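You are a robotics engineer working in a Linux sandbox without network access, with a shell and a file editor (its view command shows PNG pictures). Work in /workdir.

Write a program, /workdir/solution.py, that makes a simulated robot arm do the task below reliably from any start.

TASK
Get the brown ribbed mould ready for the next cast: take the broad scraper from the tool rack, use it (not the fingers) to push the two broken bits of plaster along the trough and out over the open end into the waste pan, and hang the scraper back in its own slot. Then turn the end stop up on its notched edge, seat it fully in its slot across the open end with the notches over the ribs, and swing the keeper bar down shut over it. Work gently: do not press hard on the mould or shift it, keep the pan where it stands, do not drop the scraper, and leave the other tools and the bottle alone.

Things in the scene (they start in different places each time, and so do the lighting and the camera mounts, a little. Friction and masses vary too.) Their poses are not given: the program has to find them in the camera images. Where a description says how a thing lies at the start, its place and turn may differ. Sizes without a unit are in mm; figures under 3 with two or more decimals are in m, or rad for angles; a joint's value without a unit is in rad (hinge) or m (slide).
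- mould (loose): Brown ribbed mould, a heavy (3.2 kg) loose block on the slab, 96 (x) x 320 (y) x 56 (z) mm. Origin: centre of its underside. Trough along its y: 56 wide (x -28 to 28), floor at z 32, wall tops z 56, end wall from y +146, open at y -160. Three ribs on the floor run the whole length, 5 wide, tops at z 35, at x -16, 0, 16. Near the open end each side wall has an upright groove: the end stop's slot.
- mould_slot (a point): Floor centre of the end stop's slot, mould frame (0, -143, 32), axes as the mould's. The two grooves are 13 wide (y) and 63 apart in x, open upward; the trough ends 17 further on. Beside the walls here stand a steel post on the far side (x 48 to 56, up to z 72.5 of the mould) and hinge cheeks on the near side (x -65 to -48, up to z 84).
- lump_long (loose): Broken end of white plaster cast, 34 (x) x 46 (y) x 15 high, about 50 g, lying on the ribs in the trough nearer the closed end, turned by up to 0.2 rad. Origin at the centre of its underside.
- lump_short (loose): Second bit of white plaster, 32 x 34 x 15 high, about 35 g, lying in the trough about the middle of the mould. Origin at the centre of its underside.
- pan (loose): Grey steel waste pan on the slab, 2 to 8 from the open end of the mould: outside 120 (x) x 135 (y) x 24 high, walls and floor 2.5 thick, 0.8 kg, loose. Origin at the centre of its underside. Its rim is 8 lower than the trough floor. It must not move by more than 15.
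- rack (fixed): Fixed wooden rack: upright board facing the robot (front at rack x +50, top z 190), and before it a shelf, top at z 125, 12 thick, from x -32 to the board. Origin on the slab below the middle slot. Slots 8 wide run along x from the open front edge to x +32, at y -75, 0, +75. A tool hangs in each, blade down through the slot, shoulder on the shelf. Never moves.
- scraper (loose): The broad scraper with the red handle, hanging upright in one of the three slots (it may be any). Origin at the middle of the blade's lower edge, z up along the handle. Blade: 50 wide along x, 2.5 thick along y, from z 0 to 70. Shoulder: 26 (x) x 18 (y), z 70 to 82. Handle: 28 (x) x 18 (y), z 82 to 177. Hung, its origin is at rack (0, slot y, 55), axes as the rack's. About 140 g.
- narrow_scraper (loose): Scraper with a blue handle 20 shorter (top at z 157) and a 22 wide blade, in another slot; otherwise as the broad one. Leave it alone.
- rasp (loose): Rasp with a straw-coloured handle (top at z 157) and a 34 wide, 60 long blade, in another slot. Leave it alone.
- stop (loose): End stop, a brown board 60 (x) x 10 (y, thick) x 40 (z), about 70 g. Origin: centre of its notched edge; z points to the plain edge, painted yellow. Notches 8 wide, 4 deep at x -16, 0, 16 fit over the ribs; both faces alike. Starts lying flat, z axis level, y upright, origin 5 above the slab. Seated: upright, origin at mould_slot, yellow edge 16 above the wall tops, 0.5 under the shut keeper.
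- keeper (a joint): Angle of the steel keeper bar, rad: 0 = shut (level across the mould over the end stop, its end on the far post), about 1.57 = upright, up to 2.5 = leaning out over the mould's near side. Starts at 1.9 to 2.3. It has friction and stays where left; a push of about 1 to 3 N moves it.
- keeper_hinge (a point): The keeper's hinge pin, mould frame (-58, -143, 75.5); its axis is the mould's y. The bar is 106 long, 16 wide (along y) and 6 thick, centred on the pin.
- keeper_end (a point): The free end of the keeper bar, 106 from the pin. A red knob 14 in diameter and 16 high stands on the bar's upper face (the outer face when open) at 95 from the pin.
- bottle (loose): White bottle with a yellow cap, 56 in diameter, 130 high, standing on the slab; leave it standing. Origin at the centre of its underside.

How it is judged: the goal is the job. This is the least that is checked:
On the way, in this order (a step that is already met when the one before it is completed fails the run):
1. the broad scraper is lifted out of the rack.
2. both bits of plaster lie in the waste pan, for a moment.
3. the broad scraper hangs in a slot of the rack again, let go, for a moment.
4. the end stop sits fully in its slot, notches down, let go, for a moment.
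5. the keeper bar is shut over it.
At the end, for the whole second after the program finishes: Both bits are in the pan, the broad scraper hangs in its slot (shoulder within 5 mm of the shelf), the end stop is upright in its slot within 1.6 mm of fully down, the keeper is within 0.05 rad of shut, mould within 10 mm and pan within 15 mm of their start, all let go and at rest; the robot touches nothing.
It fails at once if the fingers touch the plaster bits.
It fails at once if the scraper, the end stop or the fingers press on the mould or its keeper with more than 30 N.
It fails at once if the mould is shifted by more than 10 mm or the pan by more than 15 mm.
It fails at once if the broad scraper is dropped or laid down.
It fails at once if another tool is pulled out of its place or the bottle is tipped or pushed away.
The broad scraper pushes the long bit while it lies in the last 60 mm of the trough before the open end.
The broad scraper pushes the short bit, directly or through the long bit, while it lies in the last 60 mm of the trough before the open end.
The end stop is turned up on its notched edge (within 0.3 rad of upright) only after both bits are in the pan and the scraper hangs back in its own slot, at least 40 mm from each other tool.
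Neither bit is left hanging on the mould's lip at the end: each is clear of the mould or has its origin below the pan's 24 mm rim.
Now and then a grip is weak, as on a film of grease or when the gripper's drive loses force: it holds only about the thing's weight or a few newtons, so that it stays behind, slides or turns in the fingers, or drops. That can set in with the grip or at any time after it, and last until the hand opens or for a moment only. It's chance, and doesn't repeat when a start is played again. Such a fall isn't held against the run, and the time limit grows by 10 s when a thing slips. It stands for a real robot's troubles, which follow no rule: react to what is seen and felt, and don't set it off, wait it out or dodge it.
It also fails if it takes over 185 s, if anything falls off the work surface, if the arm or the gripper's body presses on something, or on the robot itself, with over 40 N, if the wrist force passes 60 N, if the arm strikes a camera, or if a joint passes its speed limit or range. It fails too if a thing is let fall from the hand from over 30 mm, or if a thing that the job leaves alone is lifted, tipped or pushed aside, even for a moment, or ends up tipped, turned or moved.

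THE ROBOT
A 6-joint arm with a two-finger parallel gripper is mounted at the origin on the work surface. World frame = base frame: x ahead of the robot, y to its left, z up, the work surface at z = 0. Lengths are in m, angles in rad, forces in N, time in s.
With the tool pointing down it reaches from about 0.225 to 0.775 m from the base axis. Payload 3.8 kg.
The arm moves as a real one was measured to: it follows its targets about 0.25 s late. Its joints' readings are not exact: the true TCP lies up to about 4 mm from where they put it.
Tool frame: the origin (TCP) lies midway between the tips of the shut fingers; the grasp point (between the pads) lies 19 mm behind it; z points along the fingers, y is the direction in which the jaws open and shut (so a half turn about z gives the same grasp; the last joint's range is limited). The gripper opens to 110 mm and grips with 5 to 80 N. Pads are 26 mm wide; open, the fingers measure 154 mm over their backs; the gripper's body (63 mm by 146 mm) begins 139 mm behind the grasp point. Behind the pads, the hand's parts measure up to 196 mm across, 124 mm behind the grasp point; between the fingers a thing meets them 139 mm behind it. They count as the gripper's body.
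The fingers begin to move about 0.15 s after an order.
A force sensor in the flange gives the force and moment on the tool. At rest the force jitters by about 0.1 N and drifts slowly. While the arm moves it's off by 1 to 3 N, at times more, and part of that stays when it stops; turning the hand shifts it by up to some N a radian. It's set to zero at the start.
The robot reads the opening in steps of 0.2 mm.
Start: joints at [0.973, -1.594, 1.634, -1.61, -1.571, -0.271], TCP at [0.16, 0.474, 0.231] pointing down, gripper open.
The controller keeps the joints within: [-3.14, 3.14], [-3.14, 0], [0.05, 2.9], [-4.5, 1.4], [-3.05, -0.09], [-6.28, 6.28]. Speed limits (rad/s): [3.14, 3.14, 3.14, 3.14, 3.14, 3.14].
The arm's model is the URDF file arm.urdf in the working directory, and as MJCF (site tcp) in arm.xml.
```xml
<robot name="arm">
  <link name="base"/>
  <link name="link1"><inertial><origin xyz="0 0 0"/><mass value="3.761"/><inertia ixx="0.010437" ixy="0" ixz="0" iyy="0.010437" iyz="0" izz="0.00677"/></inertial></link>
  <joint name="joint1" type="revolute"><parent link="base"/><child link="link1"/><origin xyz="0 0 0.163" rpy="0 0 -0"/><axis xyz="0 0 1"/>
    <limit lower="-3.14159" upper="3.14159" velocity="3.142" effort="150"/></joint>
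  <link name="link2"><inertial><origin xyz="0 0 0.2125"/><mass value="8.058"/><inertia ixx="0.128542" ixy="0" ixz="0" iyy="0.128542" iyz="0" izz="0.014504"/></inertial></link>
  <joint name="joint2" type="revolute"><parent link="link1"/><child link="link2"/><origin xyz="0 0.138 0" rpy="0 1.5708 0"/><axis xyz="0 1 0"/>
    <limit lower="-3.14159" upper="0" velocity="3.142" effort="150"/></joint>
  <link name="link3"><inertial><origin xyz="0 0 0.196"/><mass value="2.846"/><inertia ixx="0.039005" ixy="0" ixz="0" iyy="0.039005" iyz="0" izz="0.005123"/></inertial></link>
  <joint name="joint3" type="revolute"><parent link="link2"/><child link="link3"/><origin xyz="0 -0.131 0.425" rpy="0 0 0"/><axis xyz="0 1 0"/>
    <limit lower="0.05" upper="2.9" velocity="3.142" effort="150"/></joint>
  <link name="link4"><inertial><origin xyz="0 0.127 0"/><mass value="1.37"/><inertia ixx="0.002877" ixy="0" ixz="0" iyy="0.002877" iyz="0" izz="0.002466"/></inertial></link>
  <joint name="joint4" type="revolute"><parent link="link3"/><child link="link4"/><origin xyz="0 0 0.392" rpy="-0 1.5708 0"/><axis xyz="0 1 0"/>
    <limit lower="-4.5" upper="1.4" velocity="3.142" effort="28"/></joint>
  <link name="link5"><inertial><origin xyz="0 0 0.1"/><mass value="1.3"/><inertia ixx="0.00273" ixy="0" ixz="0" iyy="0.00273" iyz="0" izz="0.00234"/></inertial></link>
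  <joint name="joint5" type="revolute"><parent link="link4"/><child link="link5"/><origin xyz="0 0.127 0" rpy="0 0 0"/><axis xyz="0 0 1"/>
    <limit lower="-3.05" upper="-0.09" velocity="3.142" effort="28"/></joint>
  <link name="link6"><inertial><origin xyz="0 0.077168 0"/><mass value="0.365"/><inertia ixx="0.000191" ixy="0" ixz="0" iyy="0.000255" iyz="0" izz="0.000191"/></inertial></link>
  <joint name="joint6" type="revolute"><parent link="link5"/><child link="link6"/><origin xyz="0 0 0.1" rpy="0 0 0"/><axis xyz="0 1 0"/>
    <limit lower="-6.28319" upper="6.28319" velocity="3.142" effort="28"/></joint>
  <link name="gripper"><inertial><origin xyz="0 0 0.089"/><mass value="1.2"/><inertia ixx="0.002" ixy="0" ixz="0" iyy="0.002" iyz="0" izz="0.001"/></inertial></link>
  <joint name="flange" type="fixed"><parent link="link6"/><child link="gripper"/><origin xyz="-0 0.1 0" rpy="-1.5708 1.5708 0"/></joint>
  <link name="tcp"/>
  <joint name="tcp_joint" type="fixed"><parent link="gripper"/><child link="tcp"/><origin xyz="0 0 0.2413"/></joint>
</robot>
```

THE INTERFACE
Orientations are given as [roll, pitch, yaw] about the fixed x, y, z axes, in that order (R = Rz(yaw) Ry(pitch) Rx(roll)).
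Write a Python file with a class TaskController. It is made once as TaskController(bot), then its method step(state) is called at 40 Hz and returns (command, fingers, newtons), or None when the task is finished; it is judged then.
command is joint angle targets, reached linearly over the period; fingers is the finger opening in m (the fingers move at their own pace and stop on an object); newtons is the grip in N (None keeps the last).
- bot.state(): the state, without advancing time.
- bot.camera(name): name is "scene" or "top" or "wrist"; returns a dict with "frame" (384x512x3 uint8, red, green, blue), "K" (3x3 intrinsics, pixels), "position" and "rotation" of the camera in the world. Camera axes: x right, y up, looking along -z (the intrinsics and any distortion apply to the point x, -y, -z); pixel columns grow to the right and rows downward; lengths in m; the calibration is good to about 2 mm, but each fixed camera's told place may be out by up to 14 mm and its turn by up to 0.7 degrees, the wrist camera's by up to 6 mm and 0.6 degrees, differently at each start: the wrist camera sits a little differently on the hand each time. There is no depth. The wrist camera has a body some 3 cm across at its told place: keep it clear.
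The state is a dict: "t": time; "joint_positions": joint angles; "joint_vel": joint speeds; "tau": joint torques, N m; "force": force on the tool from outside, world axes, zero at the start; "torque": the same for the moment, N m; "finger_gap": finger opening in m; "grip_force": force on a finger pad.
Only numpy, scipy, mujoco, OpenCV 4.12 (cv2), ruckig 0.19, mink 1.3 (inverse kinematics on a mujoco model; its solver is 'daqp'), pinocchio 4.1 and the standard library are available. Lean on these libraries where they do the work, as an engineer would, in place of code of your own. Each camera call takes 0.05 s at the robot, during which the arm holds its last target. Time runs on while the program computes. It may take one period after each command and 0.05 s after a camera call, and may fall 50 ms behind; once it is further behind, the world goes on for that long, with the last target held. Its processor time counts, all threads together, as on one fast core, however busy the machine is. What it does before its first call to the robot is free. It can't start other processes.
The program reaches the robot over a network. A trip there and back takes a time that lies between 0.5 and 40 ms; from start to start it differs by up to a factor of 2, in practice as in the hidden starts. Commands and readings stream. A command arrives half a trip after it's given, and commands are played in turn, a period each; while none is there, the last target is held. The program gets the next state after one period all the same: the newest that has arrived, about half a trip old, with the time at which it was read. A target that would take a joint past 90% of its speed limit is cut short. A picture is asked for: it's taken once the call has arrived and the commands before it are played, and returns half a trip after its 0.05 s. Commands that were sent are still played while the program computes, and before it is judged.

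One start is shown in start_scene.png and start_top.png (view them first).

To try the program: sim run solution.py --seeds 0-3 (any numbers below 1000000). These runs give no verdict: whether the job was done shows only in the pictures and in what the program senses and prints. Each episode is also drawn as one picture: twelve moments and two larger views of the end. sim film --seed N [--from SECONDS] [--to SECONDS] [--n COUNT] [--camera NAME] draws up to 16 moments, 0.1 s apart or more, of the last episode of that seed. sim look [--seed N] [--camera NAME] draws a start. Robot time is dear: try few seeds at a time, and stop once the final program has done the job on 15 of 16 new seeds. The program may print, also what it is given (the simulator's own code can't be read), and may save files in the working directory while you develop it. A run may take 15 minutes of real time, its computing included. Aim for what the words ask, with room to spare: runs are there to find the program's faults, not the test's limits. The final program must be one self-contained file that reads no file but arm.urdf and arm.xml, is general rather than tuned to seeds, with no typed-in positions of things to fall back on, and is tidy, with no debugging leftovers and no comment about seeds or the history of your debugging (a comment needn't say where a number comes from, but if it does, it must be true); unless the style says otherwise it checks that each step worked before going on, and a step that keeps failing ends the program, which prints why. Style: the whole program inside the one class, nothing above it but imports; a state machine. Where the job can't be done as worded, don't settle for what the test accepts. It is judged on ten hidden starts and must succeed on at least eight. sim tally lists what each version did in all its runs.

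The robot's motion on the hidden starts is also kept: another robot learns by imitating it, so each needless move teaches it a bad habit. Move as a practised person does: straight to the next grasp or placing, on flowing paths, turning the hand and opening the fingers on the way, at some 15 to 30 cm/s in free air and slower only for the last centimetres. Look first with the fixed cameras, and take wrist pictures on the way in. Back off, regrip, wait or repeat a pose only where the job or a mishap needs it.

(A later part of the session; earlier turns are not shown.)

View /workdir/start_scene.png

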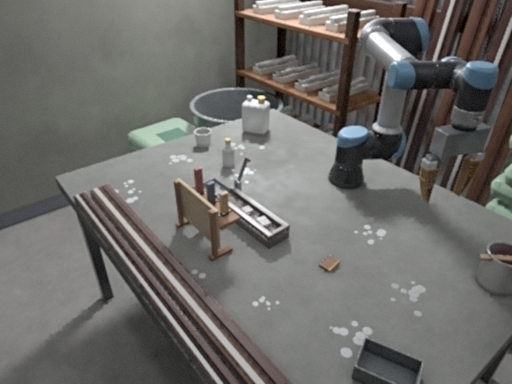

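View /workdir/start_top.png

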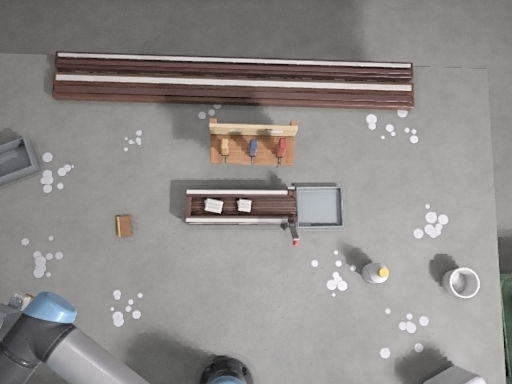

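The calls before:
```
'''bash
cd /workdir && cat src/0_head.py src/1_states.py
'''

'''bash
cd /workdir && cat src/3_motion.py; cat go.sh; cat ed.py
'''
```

```text
from collections import Counter, deque
from itertools import product
from types import SimpleNamespace

import cv2
import mink
import mujoco
import numpy as np
import ruckig
from numpy.linalg import inv, norm
from scipy.ndimage import gaussian_filter1d, grey_opening
from scipy.optimize import least_squares
from scipy.spatial.transform import Rotation


class TaskController:
    """Scrapes the plaster out of the mould, seats the end stop and shuts the keeper.

    A state machine: each state is a generator that yields once a control period and returns the
    next state, or None to end. Poses are 4x4 matrices, lengths are in m.
    """

    # The mould, in its own frame.
    WALL_TOP = 0.056
    RIB_TOP = 0.035
    END_WALL = 0.146
    OPEN_END = -0.16
    SLOT = (0.0, -0.143, 0.032)
    HINGE = (-0.058, -0.143, 0.0755)
    # The rack, in its own frame.
    SHELF = 0.125
    SHELF_HALF = 0.1167
    RACK_SLOTS = (-0.075, 0.0, 0.075)
    HUNG_HEIGHT = 0.055
    # The end stop's low and high corner, in its own frame.
    STOP = ((-0.03, -0.005, 0.0), (0.03, 0.005, 0.04))
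    # A held thing shows between the fingers as a stretch of a tone from one mark to the other, with
    # a step of colour at each. play and slip are its likely shifts (across, down, turn) in a sound
    # and in a weak grip; it turns about a pivot this far behind the fingertips.
    HELD_SCRAPER = SimpleNamespace(
        tone="crimson", marks=((-0.0119, 0, 0.083), (0.0129, 0, 0.176)), steps=((1, 0, 0), (0, 1, 0)),
        play=(0.0002, 0.0, 0.0), slip=(0.0004, 0.02, 0.03), pivot=0.025)
    HELD_STOP = SimpleNamespace(
        tone="yellow", marks=((-0.03, 0, 0.038), (0.03, 0, 0.04)), steps=((1, 0, 0), (-1, 0, 0)),
        play=(0.001, 0.0002, 0.0), slip=(0.001, 0.004, 0.0), pivot=0.006)

    # The hand, in the tool frame, with y counted outward from a pad. At DOWN it points down with
    # its camera on the robot's side.
    DOWN = np.diag([1.0, -1.0, -1.0, 1.0])
    PAD_HALF = 0.0124
    # A finger's outline (y, z), and the edges of it that the camera sees (start, end, outward y z).
    FINGER_SECTION = ((-0.001, 0.002), (0.004, 0.002), (0.028, -0.06), (0.044, -0.125), (-0.001, -0.125))
    FINGER_EDGES = (((-0.011, 0.00025, 0), (0.011, 0.00025, 0), (-1, 0)),
                    ((0.0128, 0.0007, -0.006), (0.0128, 0.0007, -0.09), (-1, 0)),
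                    ((-0.0117, 0.004, -0.005), (-0.0117, 0.019, -0.04), (1, 0)),
                    ((-0.0138, 0.016, -0.1206), (-0.0138, 0.028, -0.1206), (0, -1)),
                    ((-0.011, 0.0136, -0.1206), (-0.006, 0.0136, -0.1206), (1, 0)))
    TWIST = 0.016  # How far the last joint stands from its reading, in rad; refined during the job.
    BODY_ROW = 325  # The gripper's body may hide the wrist picture below this row.

    PERIOD = 0.025
    FAST = 0.28
    SCRAPER_GRASP = 0.115  # Height of the fingertips above the blade's edge.
    CARRY_HEIGHT = 0.14  # Height of the blade's edge on the way between rack and mould.
    BLADE_HEIGHT = RIB_TOP + 0.0025
    STOP_GRASP = 0.027  # Height of the fingertips above the upright stop's notched edge.
    MAX_TRIES = 4

    def __init__(self, bot):
        cv2.setNumThreads(1)
        self.bot = bot
        model = mujoco.MjModel.from_xml_path("arm.xml")
        self.ordered = mink.Configuration(model)
        self.measured = mink.Configuration(model)
        self.tcp_task = mink.FrameTask("tcp", "site", position_cost=1.0, orientation_cost=0.3)
        self.timing = ruckig.Ruckig(1)
        self.state = None
        self.forces = deque(maxlen=24)
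        self.goal = None  # Where the hand's motion ends: x, y, z, yaw, pitch, roll.
        self.legs = []  # The straight moves under way, which overlap to round the corners.
        self.opening, self.squeeze = 0.11, 30.0
        self.balance = {}  # Each camera's white balance.
        self.told_mount = self.mount = None  # The wrist camera in the tool frame: as told, as found.
        self.twist = self.TWIST
        self.sightings = []
        self.mould = self.rack = self.stop = None
        self.berth = None  # The scraper's pose in the rack's frame.
        self.home = None  # Where the stop lay at first: there is room to turn it there.
        self.keeper = None  # The keeper's angle.
        self.entry = None  # The mould's y behind the plaster, where the blade goes in.
        self.scraped = self.caught = False  # The plaster has left the trough; it is in the pan.
        self.slab = 0.0  # Height of the slab beside the stop, as the arm feels it.
        self.held = None  # Pose of the held thing in the tool frame.
        self.thing = None  # How the held thing shows, if the wrist camera can track it.
        self.sag = 0  # Periods for which the grip has felt weak.
        self.slipped = False
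        self.setbacks = Counter()
        self.current = self.running = None
        self.enter(self.survey)

    def step(self, state):
        self.state = state
        self.forces.append(state["force"])
        mend = self.watch_grip()
        if mend is not self.current:
            self.halt()
            self.enter(mend)
        while self.current is not None:
            try:
                next(self.running)
                return self.advance(), self.opening, self.squeeze
            except StopIteration as end:
                self.enter(end.value)
        return None

    def enter(self, state):
        self.current = state
        if state is not None:
            self.running = state()

    def watch_grip(self):
        """The state to be in, given how the grip feels: the current one unless it needs mending."""
        if self.held is None:
            return self.current
        scraper = self.thing is self.HELD_SCRAPER
        if self.state["grip_force"] < 0.5 or self.state["finger_gap"] < 0.003:
            self.held, self.opening = None, 0.05 if scraper else 0.09
            if scraper:
                return self.retry(self.find_scraper, "the scraper slipped out of the fingers")
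            return self.retry(self.find_stop, "the end stop slipped out of the fingers")
        sagged = self.sag
        self.sag = sagged + 1 if self.state["grip_force"] < 0.6 * self.squeeze else 0
        if sagged and (self.sag == 0 or sagged % 16 == 0):
            self.slipped = True
            if self.thing is not None:
                self.track_held(self.look("wrist"), self.thing.slip)
            if scraper and self.sag and self.current in (self.enter_trough, self.push_bits):
                return self.retry(self.mend_grip, "the grip on the scraper is weak")
        return self.current

    def retry(self, state, why):
        """Go to a state that mends a setback, unless that setback keeps coming."""
        self.setbacks[why] += 1
        if self.setbacks[why] >= self.MAX_TRIES:
            return self.give_up(why)
        print(f"{self.state['t']:.1f} s: {why}; trying again")
        return state

    def give_up(self, why):
        print(f"{self.state['t']:.1f} s: giving up: {why}")

    # ------------------------------------------------------------------ states: the scraper

    def survey(self):
        """Find everything roughly in the top picture and calibrate the wrist camera."""
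        self.ordered.update(self.state["joint_positions"])
        self.goal = self.coordinates(self.hand())
        self.mount = None
        if not self.calibrate_wrist(self.look("wrist")):
            return self.retry(self.survey, "cannot see the fingers")
        top, ahead = self.look("top"), self.frame(x=0.5)
        self.mould = self.search_mould(top, ahead, (0.2, 0.3), np.linspace(-0.6, 0.6, 25))
        self.rack = self.fit_rack(top, self.search_rack(top, ahead, (0.3, 0.4), np.linspace(-0.3, 0.3, 7)))
        self.stop = self.search_flat_stop(top, ahead, (0.3, 0.6))
        if self.mould is None or self.rack is None or self.stop is None:
            return self.retry(self.survey, "cannot see the mould, the rack or the end stop")
        berths = [self.frame(0, y, self.HUNG_HEIGHT) for y in self.RACK_SLOTS]
        berths = [berth for berth in berths if self.hangs_at(top, self.rack @ berth)]
        plaster = self.plaster_in_trough(top)
        self.keeper = self.keeper_angle(top)
        if len(berths) != 1 or len(plaster) == 0 or self.keeper is None:
            return self.retry(self.survey, "cannot see the scraper, the plaster or the keeper")
        self.berth = berths[0]
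        self.entry = min(plaster.max() + 0.02, self.END_WALL - 0.008)
        yield
        return self.reach_rack

    def hung(self, height=0.0, out=0.0):
        """The scraper's pose in its slot, or that much higher and further out."""
        return self.rack @ self.berth @ self.frame(-out, 0, height)

    def over_handle(self):
        return self.hung(0.207) @ self.DOWN

    def reach_rack(self):
        """On the way to the scraper, the mould shows how far out the top camera is."""
        self.opening = 0.05
        self.turn_first(self.over_handle())
        yield from self.move(self.over_handle(), blend=0.1)
        view = self.look("wrist")
        mould = self.search_mould(view, self.mould, (0.045, 0.0), [0.0])
        if mould is None:
            yield from self.wait(0.2)
            return self.retry(self.reach_rack, "the wrist camera does not find the mould")
        for pose in (self.rack, self.stop):
            pose[:3, 3] += mould[:3, 3] - self.mould[:3, 3]
        self.mould, self.home = mould, self.stop
        self.sight_mould(view)
        yield from self.move(self.over_handle(), blend=0.001)
        self.sight_rack()
        return self.grip_scraper

    def sight_rack(self):
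        view = self.look("wrist")
        self.sight_mould(view)
        self.rack[2, 3] = self.mould[2, 3]
        rack = self.fit_rack(view, self.rack)
        if rack is not None:
            self.rack = rack
        return rack is not None

    def grip_scraper(self):
        """Take the handle deep between the fingers, with the pads on its broad faces."""
        self.opening = 0.05
        yield from self.move(self.hung(self.SCRAPER_GRASP) @ self.DOWN, 0.2)
        yield from self.settle(0.005)
        if not self.sight_rack():
            return self.retry(self.grip_scraper, "the wrist camera does not find the rack")
        self.launch(self.hung(self.SCRAPER_GRASP) @ self.DOWN)
        if not (yield from self.grip(0.018, 50.0, self.hung(), self.HELD_SCRAPER)):
            yield from self.release(0.05)
            return self.retry(self.grip_scraper, "the fingers get no firm hold of the scraper")
        self.track_held(self.look("wrist"), (0.01, 0.0, 0.0))
        return self.enter_trough

    def enter_trough(self):
        """Lift the scraper out of the rack and lower its blade in behind the plaster."""
        def blade(height):
            return self.mould @ self.frame(0, self.entry, height)

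        lift = self.CARRY_HEIGHT - self.HUNG_HEIGHT
        yield from self.carry(self.hung(lift), 0.2, blend=0.045)
        yield from self.carry(self.hung(lift, 0.06), blend=0.02)
        yield from self.carry(blade(self.CARRY_HEIGHT - 0.005), blend=0.025)
        yield from self.carry(blade(self.WALL_TOP + 0.008))
        yield from self.settle(0.007)
        view = self.look("wrist")
        if not (self.sight_mould(view) and self.track_held(view)):
            return self.retry(self.hang_scraper, "cannot see the scraper over the trough")
        self.launch(self.holding(blade(self.WALL_TOP + 0.008)))
        if (yield from self.feel(self.holding(blade(self.BLADE_HEIGHT)), 0.03, 4.0, blend=0.0005)):
            return self.retry(self.hang_scraper, "the blade does not go into the trough")
        return self.push_bits

    def push_bits(self):
        """Push the bits over the open end, briskly, for a slow push may stand the long one on end."""
        def push(y, height, speed, blend):
            return self.feel(self.holding(self.mould @ self.frame(0, y, height)), speed, 6.0, blend)

        end = self.OPEN_END - 0.04
        jammed = yield from push(-0.01, self.BLADE_HEIGHT, 0.12, 0.016)
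        if not jammed:
            view = self.look("wrist")
            self.sight_mould(view)
            self.track_held(view)
            jammed = ((yield from push(end, self.BLADE_HEIGHT, 0.18, 0.03))
                      or (yield from push(end, self.RIB_TOP, 0.02, 0.0005)))
        if jammed:
            return self.retry(self.hang_scraper, "the blade jams")
        yield from self.settle(0.012)
        yield from self.carry(self.mould @ self.frame(0, end, self.CARRY_HEIGHT), blend=0.04)
        view = self.look("wrist")
        if len(self.plaster_in_trough(view)):
            return self.retry(self.hang_scraper, "plaster is left in the trough")
        self.scraped, self.caught = True, self.plaster_in_pan(view)
        return self.hang_scraper

    def mend_grip(self):
        """A weak grip is renewed at the rack, or on the trough's floor if it cannot lift the scraper."""
        x, y, z = (inv(self.mould) @ self.hand() @ self.held)[:3, 3]
        if abs(x) > 0.005 or y < self.OPEN_END + 0.05 or z > self.WALL_TOP:
            return self.hang_scraper
        before = self.held[2, 3]
        yield from self.move(self.raised(self.target(), 0.012), 0.05)
        yield from self.settle(0.002)
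        self.track_held(self.look("wrist"), self.thing.slip)
        if self.held[2, 3] - before < 0.006:
            return self.hang_scraper
        y = self.apply(inv(self.mould), self.goal[:3])[1]
        standing = self.mould @ self.frame(0, y, self.RIB_TOP)
        self.halt()
        yield from self.release(0.026)
        yield from self.move(standing @ self.frame(z=self.SCRAPER_GRASP) @ self.DOWN, 0.05)
        yield from self.settle(0.002)
        if not (yield from self.grip(0.018, 50.0, standing, self.HELD_SCRAPER)):
            return self.give_up("the fingers get no new hold of the scraper")
        return self.hang_scraper

    def hang_scraper(self):
        """Hang the scraper in its slot from wherever it is: when done, or to take a new grip."""
        lift = self.CARRY_HEIGHT - self.HUNG_HEIGHT
        now = self.target() @ self.held
        x, y, z = self.apply(inv(self.hung()), now[:3, 3])
        if x < -0.055 or abs(y) > 0.004 or z > 0.065:
            yield from self.carry(self.raised(now, self.CARRY_HEIGHT - now[2, 3]), blend=0.035)
            yield from self.carry(self.hung(lift, 0.06), blend=0.025)
            yield from self.carry(self.hung(lift - 0.003, 0.008), blend=0.003)
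            self.track_held(self.look("wrist"))
            if (yield from self.feel(self.holding(self.hung(0.05, 0.008)), 0.04, 5.0, blend=0.006)):
                yield from self.carry(self.hung(lift, 0.008))
                return self.retry(self.hang_scraper, "the blade misses its slot")
        yield from self.carry(self.hung(0.005 if self.slipped else 0.002), 0.15, blend=0.001)
        yield from self.feel(self.holding(self.hung(-0.004)), 0.007, 2.0)
        yield from self.release(0.05)
        return self.leave_rack if self.scraped else self.grip_scraper

    def leave_rack(self):
        """See that the scraper hangs, and swing over the other tools towards the end stop."""
        yield from self.move(self.raised(self.over_handle(), 0.015), blend=0.025)
        if not self.hangs_at(self.look("wrist"), self.hung()):
            return self.retry(self.find_scraper, "the scraper does not hang in its slot")
        if not self.caught:
            return self.give_up("the plaster left the trough but is not in the pan")
        self.launch(self.flat_grasp(0.2))
        yield from self.wait(0.6)
        self.opening = 0.085
        yield from self.travel(0.12)
        return self.pick_stop

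    def find_scraper(self):
        """A scraper that stayed behind in its slot can be taken again."""
        yield from self.move(self.raised(self.target(), 0.28 - self.goal[2]), blend=0.02)
        yield from self.move(self.raised(self.over_handle(), 0.02))
        yield from self.settle(0.005)
        if self.hangs_at(self.look("wrist"), self.hung()):
            return self.leave_rack if self.scraped else self.grip_scraper
        return self.give_up("the scraper has fallen")

    # ------------------------------------------------------------------ states: the end stop

    def flat_grasp(self, height):
        """The hand leaning halfway to the lying stop's yellow edge, its pads' corners at a height."""
        x, y, _ = self.apply(self.stop, (0, 0, 0.018))
        z = self.slab + self.PAD_HALF * np.sin(np.pi / 4) + height
        return self.frame(x, y, z, self.yaw_of(self.stop) + np.pi / 2, np.pi / 4) @ self.DOWN

    def pick_stop(self):
        """Take the lying stop by its ends. It is thin, so the fingertips first feel for the slab."""
        self.opening = 0.085
        yield from self.move(self.flat_grasp(0.025), blend=0.004)
        view = self.look("wrist")
        stop, share = self.search_flat_stop(view, self.stop, (0.08, 0.08)), 0
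        if stop is not None:
            stop, share = self.fit_stop(view, stop)
        if share < 0.25 or stop[:3, 2] @ self.stop[:3, 2] < 0.9:
            return self.retry(self.find_stop, "the end stop is not where it was seen")
        self.stop = stop
        yield from self.move(self.flat_grasp(0.005), 0.1, blend=0.001)
        if not (yield from self.feel(self.flat_grasp(-0.006), 0.01, 2.0)):
            return self.retry(self.find_stop, "the fingers do not feel the slab")
        rise = self.hand()[2, 3] - self.flat_grasp(-0.0007)[2, 3]
        if rise > 0.004:
            return self.retry(self.find_stop, "the fingers land on the end stop")
        self.slab += rise
        yield from self.move(self.flat_grasp(0.001), blend=0.0005)
        self.stop, _ = self.fit_stop(self.look("wrist"), self.raised(stop, rise))
        if not (yield from self.grip(0.06, 30.0, self.stop)):
            yield from self.release(0.085)
            return self.retry(self.pick_stop, "the fingers get no firm hold of the lying stop")
        return self.stand_stop

    def stand_stop(self):
        """Lean the hand over the other way, clear of the rack, and stand the stop on its notches."""
        x, y, _ = self.hand()[:3, 3]
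        self.stop = self.frame(x, y, self.slab, min(self.yaw_of(self.stop), self.yaw_of(self.rack) - 0.2))
        yield from self.move(self.raised(self.target(), 0.025), 0.15, blend=0.018)
        yield from self.carry(self.raised(self.stop, 0.012), blend=0.01)
        if not self.slipped:
            yield from self.carry(self.raised(self.stop, 0.003), blend=0.001)
        yield from self.feel(self.holding(self.raised(self.stop, -0.005)), 0.007, 2.0)
        yield from self.release(0.09)
        if not self.stands_at(self.look("wrist"), self.stop):
            return self.retry(self.find_stop, "the end stop does not stand")
        return self.regrip_stop

    def regrip_stop(self):
        """Take the standing stop by its faces: the leaning fingers would land on the mould's walls."""
        grasp = self.frame(z=self.STOP_GRASP) @ self.DOWN
        yield from self.move(self.stop @ grasp, blend=0.002)
        view = self.look("wrist")
        stop, _ = self.fit_stop(view, self.stop, 10)
        if not self.stands_at(view, stop):
            return self.retry(self.find_stop, "the end stop does not stand")
        self.stop, self.opening = stop, 0.04
        yield from self.move(self.stop @ grasp, blend=0.001)
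        yield from self.settle(0.004)
        if not (yield from self.grip(0.01, 20.0, self.stop, self.HELD_STOP)):
            yield from self.release(0.04)
            return self.retry(self.regrip_stop, "the fingers get no firm hold of the standing stop")
        self.held = self.frame(self.held[0, 3], 0, self.held[2, 3]) @ self.DOWN
        yield from self.carry(self.raised(self.stop, 0.08), blend=0.045)
        yield from self.carry(self.seat(0.048), blend=0.02)
        return self.seat_stop

    def seat(self, height=0.0):
        return self.raised(self.mould @ self.frame(*self.SLOT), height)

    def seat_stop(self):
        """Line the stop up over its slot and lower it until it is felt to rest on the floor."""
        def lower(height, speed, blend=None):
            return self.feel(self.holding(self.seat(height)), speed, 3.0, blend)

        yield from self.carry(self.seat(0.032 if self.slipped else 0.029))
        yield from self.settle(0.003)
        view = self.look("wrist")
        if not (self.sight_mould(view) and self.track_held(view)):
            yield from self.wait(0.2)
            return self.retry(self.seat_stop, "cannot see the end stop over its slot")
        self.launch(self.holding(self.seat(0.029)))
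        touched = ((yield from lower(0.018, 0.012, 0.001))
                   or (yield from lower(0.005 if self.slipped else 0.002, 0.03, 0.001))
                   or (yield from lower(-0.004, 0.006)))
        if not touched:  # It may have been stopped all the same, and slid in a weak grip.
            self.slipped = True
            self.track_held(self.look("wrist"), (0.001, 0.02, 0.0))
            self.halt()
        height = (inv(self.seat()) @ self.hand() @ self.held)[2, 3]
        if height > (0.005 if self.slipped else 0.002):
            why = "the end stop does not go down its slot"
            return self.retry(self.put_stop_back if self.setbacks[why] % 2 else self.seat_stop, why)
        yield from self.release(0.03)
        yield from self.move(self.raised(self.target(), 0.035), blend=0.012)
        if not self.stands_at(self.look("wrist"), self.seat()):
            return self.retry(self.find_stop, "the end stop is not in its slot")
        return self.shut_keeper

    def put_stop_back(self):
        """Stand the stop on the slab again, which squares it for a new grip."""
        yield from self.carry(self.seat(0.05), blend=0.005)
        yield from self.carry(self.raised(self.stop, 0.08), blend=0.03)
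        return (yield from self.set_down(self.stop))

    def set_down(self, pose):
        yield from self.carry(self.raised(pose, 0.008), blend=0.002)
        yield from self.feel(self.holding(self.raised(pose, -0.02)), 0.008, 2.0)
        yield from self.release(0.09)
        return self.find_stop

    def find_stop(self):
        """See how the stop came to rest after a mishap, first from close by and then from high up."""
        x, y, z = self.goal[:3]
        self.opening = 0.09
        if z < 0.05:
            yield from self.move(self.raised(self.target(), 0.06 - z), blend=0.02)
        for height in (0.11, 0.25):
            yield from self.move(self.frame(x, y, height, self.yaw_of(self.mould)) @ self.DOWN)
            yield from self.settle(0.003)
            view = self.look("wrist")
            if self.stands_at(view, self.seat()):
                return self.shut_keeper
            edge = self.search_yellow_edge(view, self.mould, (0.06, 0.17), self.WALL_TOP)
            if edge is not None:
                beside = self.project(view, self.apply(edge, [[(0, -0.018, 0), (0, 0.018, 0)]]))
                behind, ahead = self.sample(view.rgb, beside)[0, :, 0]
                self.stop = edge @ self.frame(yaw=0 if behind > ahead else np.pi)
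                return self.lift_stop_off_mould
            stop = self.stop_on_slab(view)
            if stop is None:
                continue
            if not self.within_reach(stop[:3, 3]):
                return self.give_up("the end stop fell into the pan or under the rack")
            self.stop = stop
            if stop[2, 2] > 0.5:
                self.opening = 0.04
                yield from self.move(stop @ self.frame(z=0.065) @ self.DOWN, blend=0.01)
                return self.regrip_stop
            turn = self.wrap(self.yaw_of(stop) - self.yaw_of(self.rack))
            room = abs(turn) < 0.9 and self.apply(inv(self.mould), stop[:3, 3])[1] > 0.25
            return self.pick_stop if room else self.lift_stop_off_slab
        return self.give_up("the end stop is nowhere to be seen")

    def within_reach(self, point):
        """Whether the fingers can come down on a point without meeting the rack or the plaster."""
        rack_x, rack_y, _ = self.apply(inv(self.rack), point)
        x, y, _ = self.apply(inv(self.mould), point)
        return not (rack_x > -0.055 and abs(rack_y) < 0.17 or abs(x) < 0.065 and y < self.OPEN_END)

    def lift_stop_off_slab(self):
        """Take a stop that lies awkwardly from above, with the jaws about along the mould."""
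        quarters = round((self.yaw_of(self.mould) - self.yaw_of(self.stop)) / (np.pi / 2))
        x, y, _ = self.apply(self.stop, (0, 0, 0.02))
        grasp = self.frame(x, y, self.slab + 0.002, self.yaw_of(self.stop) + quarters * np.pi / 2)
        return (yield from self.bring_home(grasp, 0.04 if quarters % 2 else 0.06, self.stop))

    def lift_stop_off_mould(self):
        """Gather a stop that lies in or across the trough between jaws that shut along the trough."""
        y = np.clip(self.apply(inv(self.mould), self.stop[:3, 3])[1], -0.11, 0.085)
        grasp = self.mould @ self.frame(0, y, self.RIB_TOP + 0.003)
        quarters = round((self.yaw_of(self.stop) - self.yaw_of(self.mould)) / (np.pi / 2))
        lying = grasp @ self.frame(0, 0, 0.002, quarters * np.pi / 2, 0, -np.pi / 2) @ self.frame(z=-0.02)
        return (yield from self.bring_home(grasp, 0.08, lying))

    def bring_home(self, grasp, width, lying):
        """Lay a fallen stop down as it lay at first."""
        self.opening = width + 0.022
        yield from self.move(self.raised(grasp, 0.1 - grasp[2, 3]) @ self.DOWN, blend=0.01)
        yield from self.move(self.raised(grasp, 0.035) @ self.DOWN, blend=0.005)
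        yield from self.feel(grasp @ self.DOWN, 0.025, 3.0)
        if not (yield from self.grip(width, 20.0, lying)):
            return self.retry(self.find_stop, "the fingers get no hold of the fallen stop")
        yield from self.move(self.raised(self.target(), 0.1 - self.goal[2]), 0.15, blend=0.02)
        yield from self.move(self.frame(*self.home[:2, 3], *self.goal[2:]) @ self.DOWN, blend=0.06)
        yield from self.carry(self.raised(self.home, 0.04), blend=0.02)
        return (yield from self.set_down(self.home))

    # ------------------------------------------------------------------ states: the keeper

    def at_keeper(self, angle, back=0.0, aside=0.0):
        """The shut fingers touching the keeper: its knob while it is steep, then its bar."""
        if angle > np.pi / 2:
            x, y, z = self.keeper_point(angle, 0.102, 0.019) - (0, 0, 0.03)
        elif angle > 0.8:
            x, y, z = self.keeper_point(angle, 0.088, 0.019) - (0, 0, 0.018)
        else:
            x, y, z = self.keeper_point(angle, 0.072, 0.003)
        return self.mould @ self.frame(x - self.PAD_HALF - back, y + aside, z) @ self.DOWN

    def shut_keeper(self):
        """Go round behind the keeper and sweep it over along its own arc."""
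        start = self.keeper + 0.1
        self.launch(self.at_keeper(1.0, aside=0.05))
        yield from self.wait(0.25)
        self.opening = 0.0
        yield from self.travel(0.03)
        yield from self.move(self.at_keeper(start, 0.018, 0.05), blend=0.025)
        yield from self.move(self.at_keeper(start, 0.012), blend=0.005)
        for angle in np.linspace(start, 0.05, 9):
            if (yield from self.feel(self.at_keeper(angle), 0.1, 10.0, blend=0.011)):
                break
        else:
            yield from self.travel(0.001)
            yield from self.feel(self.at_keeper(-0.04), 0.007, 4.0)
        return self.finish

    def finish(self):
        """Leave the keeper, and see that it was pressed right down and stays there."""
        short = self.hand()[2, 3] - self.at_keeper(0.0)[2, 3]
        self.launch(self.raised(self.target(), 0.05))
        yield from self.wait(0.25)
        self.opening = 0.05
        yield from self.settle(0.003)
        self.keeper = self.keeper_angle(self.look("wrist"))
        if self.keeper is None:
            return self.give_up("cannot see the keeper's knob")
        if short > 0.002 or self.keeper > 0.15:
            return self.retry(self.shut_keeper, "the keeper is not shut")
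        print(f"{self.state['t']:.1f} s: the mould is ready")
        return None
```

```text
    # ------------------------------------------------------------------ motion

    def hand(self):
        """Where the hand is, by the joints' readings."""
        self.measured.update(self.state["joint_positions"] + np.eye(6)[5] * self.twist)
        return self.measured.get_transform_frame_to_world("tcp", "site").as_matrix()

    def hand_velocity(self):
        """The fingertips' velocity in the tool frame."""
        self.measured.update(self.state["joint_positions"])
        return self.measured.get_frame_jacobian("tcp", "site")[:3] @ self.state["joint_vel"]

    def target(self):
        return self.frame(*self.goal) @ self.DOWN

    def holding(self, pose):
        """The pose of the hand that puts the held thing at a pose."""
        return pose @ inv(self.held)

    def coordinates(self, pose):
        """A hand pose as x, y, z, yaw, pitch, roll, with a yaw that suits the last joint's range."""
        yaw, pitch, roll = Rotation.from_matrix((pose @ self.DOWN)[:3, :3]).as_euler("ZYX")
        if self.goal is not None:
            yaw = self.goal[3] + self.wrap(yaw - self.goal[3])
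            if yaw - np.arctan2(pose[1, 3], pose[0, 3]) > 2.2:
                yaw -= 2 * np.pi
        return np.r_[pose[:3, 3], yaw, pitch, roll]

    @staticmethod
    def length(change):
        """The size of a change of coordinates, a turn counting as the way the wrist goes."""
        return max(norm(change[:3]), 0.19 * norm(change[3:]))

    def remaining(self):
        return sum((leg.change * (1 - leg.profile.at_time(leg.time)[0][0]) for leg in self.legs),
                   np.zeros(6))

    def advance(self):
        """The joint targets for the next period."""
        for leg in self.legs:
            leg.time += self.PERIOD
        self.legs = [leg for leg in self.legs if leg.time < leg.profile.duration]
        pose = self.frame(*(self.goal - self.remaining())) @ self.DOWN
        self.tcp_task.set_target(mink.SE3.from_matrix(pose))
        for _ in range(2):
            change = mink.solve_ik(self.ordered, [self.tcp_task], 1.0, "daqp", damping=1e-6)
            self.ordered.integrate_inplace(change, 1.0)
        return self.ordered.q - np.eye(6)[5] * self.twist

    def launch(self, pose, speed=FAST):
        """Start a jerk-limited straight move from the last goal, on top of those under way."""
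        change = self.coordinates(pose) - self.goal
        size = max(self.length(change), 1e-4)
        limits, profile = ruckig.InputParameter(1), ruckig.Trajectory(1)
        limits.current_position, limits.target_position = [0.0], [1.0]
        limits.max_velocity, limits.max_acceleration = [speed / size], [0.9 / size]
        limits.max_jerk = [7.0 / size]
        self.timing.calculate(limits, profile)
        self.legs.append(SimpleNamespace(change=change, profile=profile, time=0.0))
        self.goal = self.goal + change

    def turn_first(self, pose):
        """Start turning the hand to a pose's bearing, so that the turn is over before it arrives."""
        turned = pose.copy()
        turned[:3, 3] = self.goal[:3]
        self.launch(turned)

    def travel(self, blend=0.0):
        while self.length(self.remaining()) > blend:
            yield

    def move(self, pose, speed=FAST, blend=0.0):
        """Move the hand; return with a length of blend still to go, for the next move to join."""
        self.launch(pose, speed)
        yield from self.travel(blend)

    def carry(self, pose, speed=FAST, blend=0.0):
        yield from self.move(self.holding(pose), speed, blend)

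    def arrived(self, within):
        still = not self.legs and norm(self.state["joint_vel"]) < 0.006
        return still or self.length(self.coordinates(self.hand()) - self.goal) < within

    def settle(self, within):
        while not self.arrived(within):
            yield

    def wait(self, seconds):
        for _ in range(round(seconds / self.PERIOD)):
            yield

    def halt(self):
        self.goal, self.legs = self.goal - self.remaining(), []

    def feel(self, pose, speed, newtons, blend=None):
        """Move, but stop if the force against the motion, or upward, jumps by newtons.

        Returns whether it did. Without a blend it goes on until the hand has really arrived.
        """
        way = pose[:3, 3] - self.goal[:3]
        directions = np.array([-way / max(norm(way), 1e-6), (0, 0, 1)])
        self.launch(pose, speed)
        while self.length(self.remaining()) > blend if blend else not self.arrived(0.0005):
            yield
            forces = np.array(self.forces) @ directions.T
            if max(forces[-2:].min(0) - np.median(forces[:-6], axis=0)) > newtons:
                self.halt()
                self.goal[:3] = self.hand()[:3, 3]
                return True
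        return False

    def grip(self, width, newtons, pose, thing=None):
        """Shut the fingers, slowly at the last, on what lies at a pose; True if they hold it."""
        self.squeeze = newtons
        for opening in np.linspace(width + 0.008, width - 0.004, 10):
            self.opening = opening
            yield
        self.opening = 0.0
        for _ in range(40):
            yield
            if self.state["grip_force"] > 0.9 * newtons:
                break
        else:
            return False
        if self.state["finger_gap"] < 0.004:
            return False
        self.held, self.thing, self.sag, self.slipped = inv(self.hand()) @ pose, thing, 0, False
        return True

    def release(self, opening):
        """Open the fingers, slowly at first so that the thing stays as it stands."""
        self.held = None
        for gap in self.state["finger_gap"] + np.linspace(-0.001, 0.008, 10):
            self.opening = gap
            yield
        self.opening = opening
        yield from self.wait(0.15)

cd /workdir; cat src/*.py > solution.py; cat solution.py wrap.py $2 > dev.py
sim run dev.py --seeds $1 > out.txt; cat out.txt >> all.txt
python - <<'P'
import re,os
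for l in open('out.txt'):
    m=re.match(r'seed (\d+):',l)
    if m: s=m[1]
    m=re.search(r'LOG (\d+)',l)
    if m: os.rename(f'data/run_{m[1]}.pkl',f'data/r{s}.pkl')
    elif not re.search('printed:|leaked|nanobind|skipped rem|drawn, pic',l): print(l.rstrip().replace('(forces smoothed over 0.04 s; joint_speed as a share of its limit)',''))
P
class Ed:
    def __init__(s,f): s.f='src/'+f;s.s=open(s.f).read()
    def __enter__(s): return s
    def __exit__(s,e,*a):
        if e is None: open(s.f,'w').write(s.s)
    def cut(s,a,b,new):
        i=s.s.index(a);j=s.s.index(b,i) if b else len(s.s);s.s=s.s[:i]+new+s.s[j:]
    def rep(s,a,b):
        assert a in s.s,a
        s.s=s.s.replace(a,b)
```

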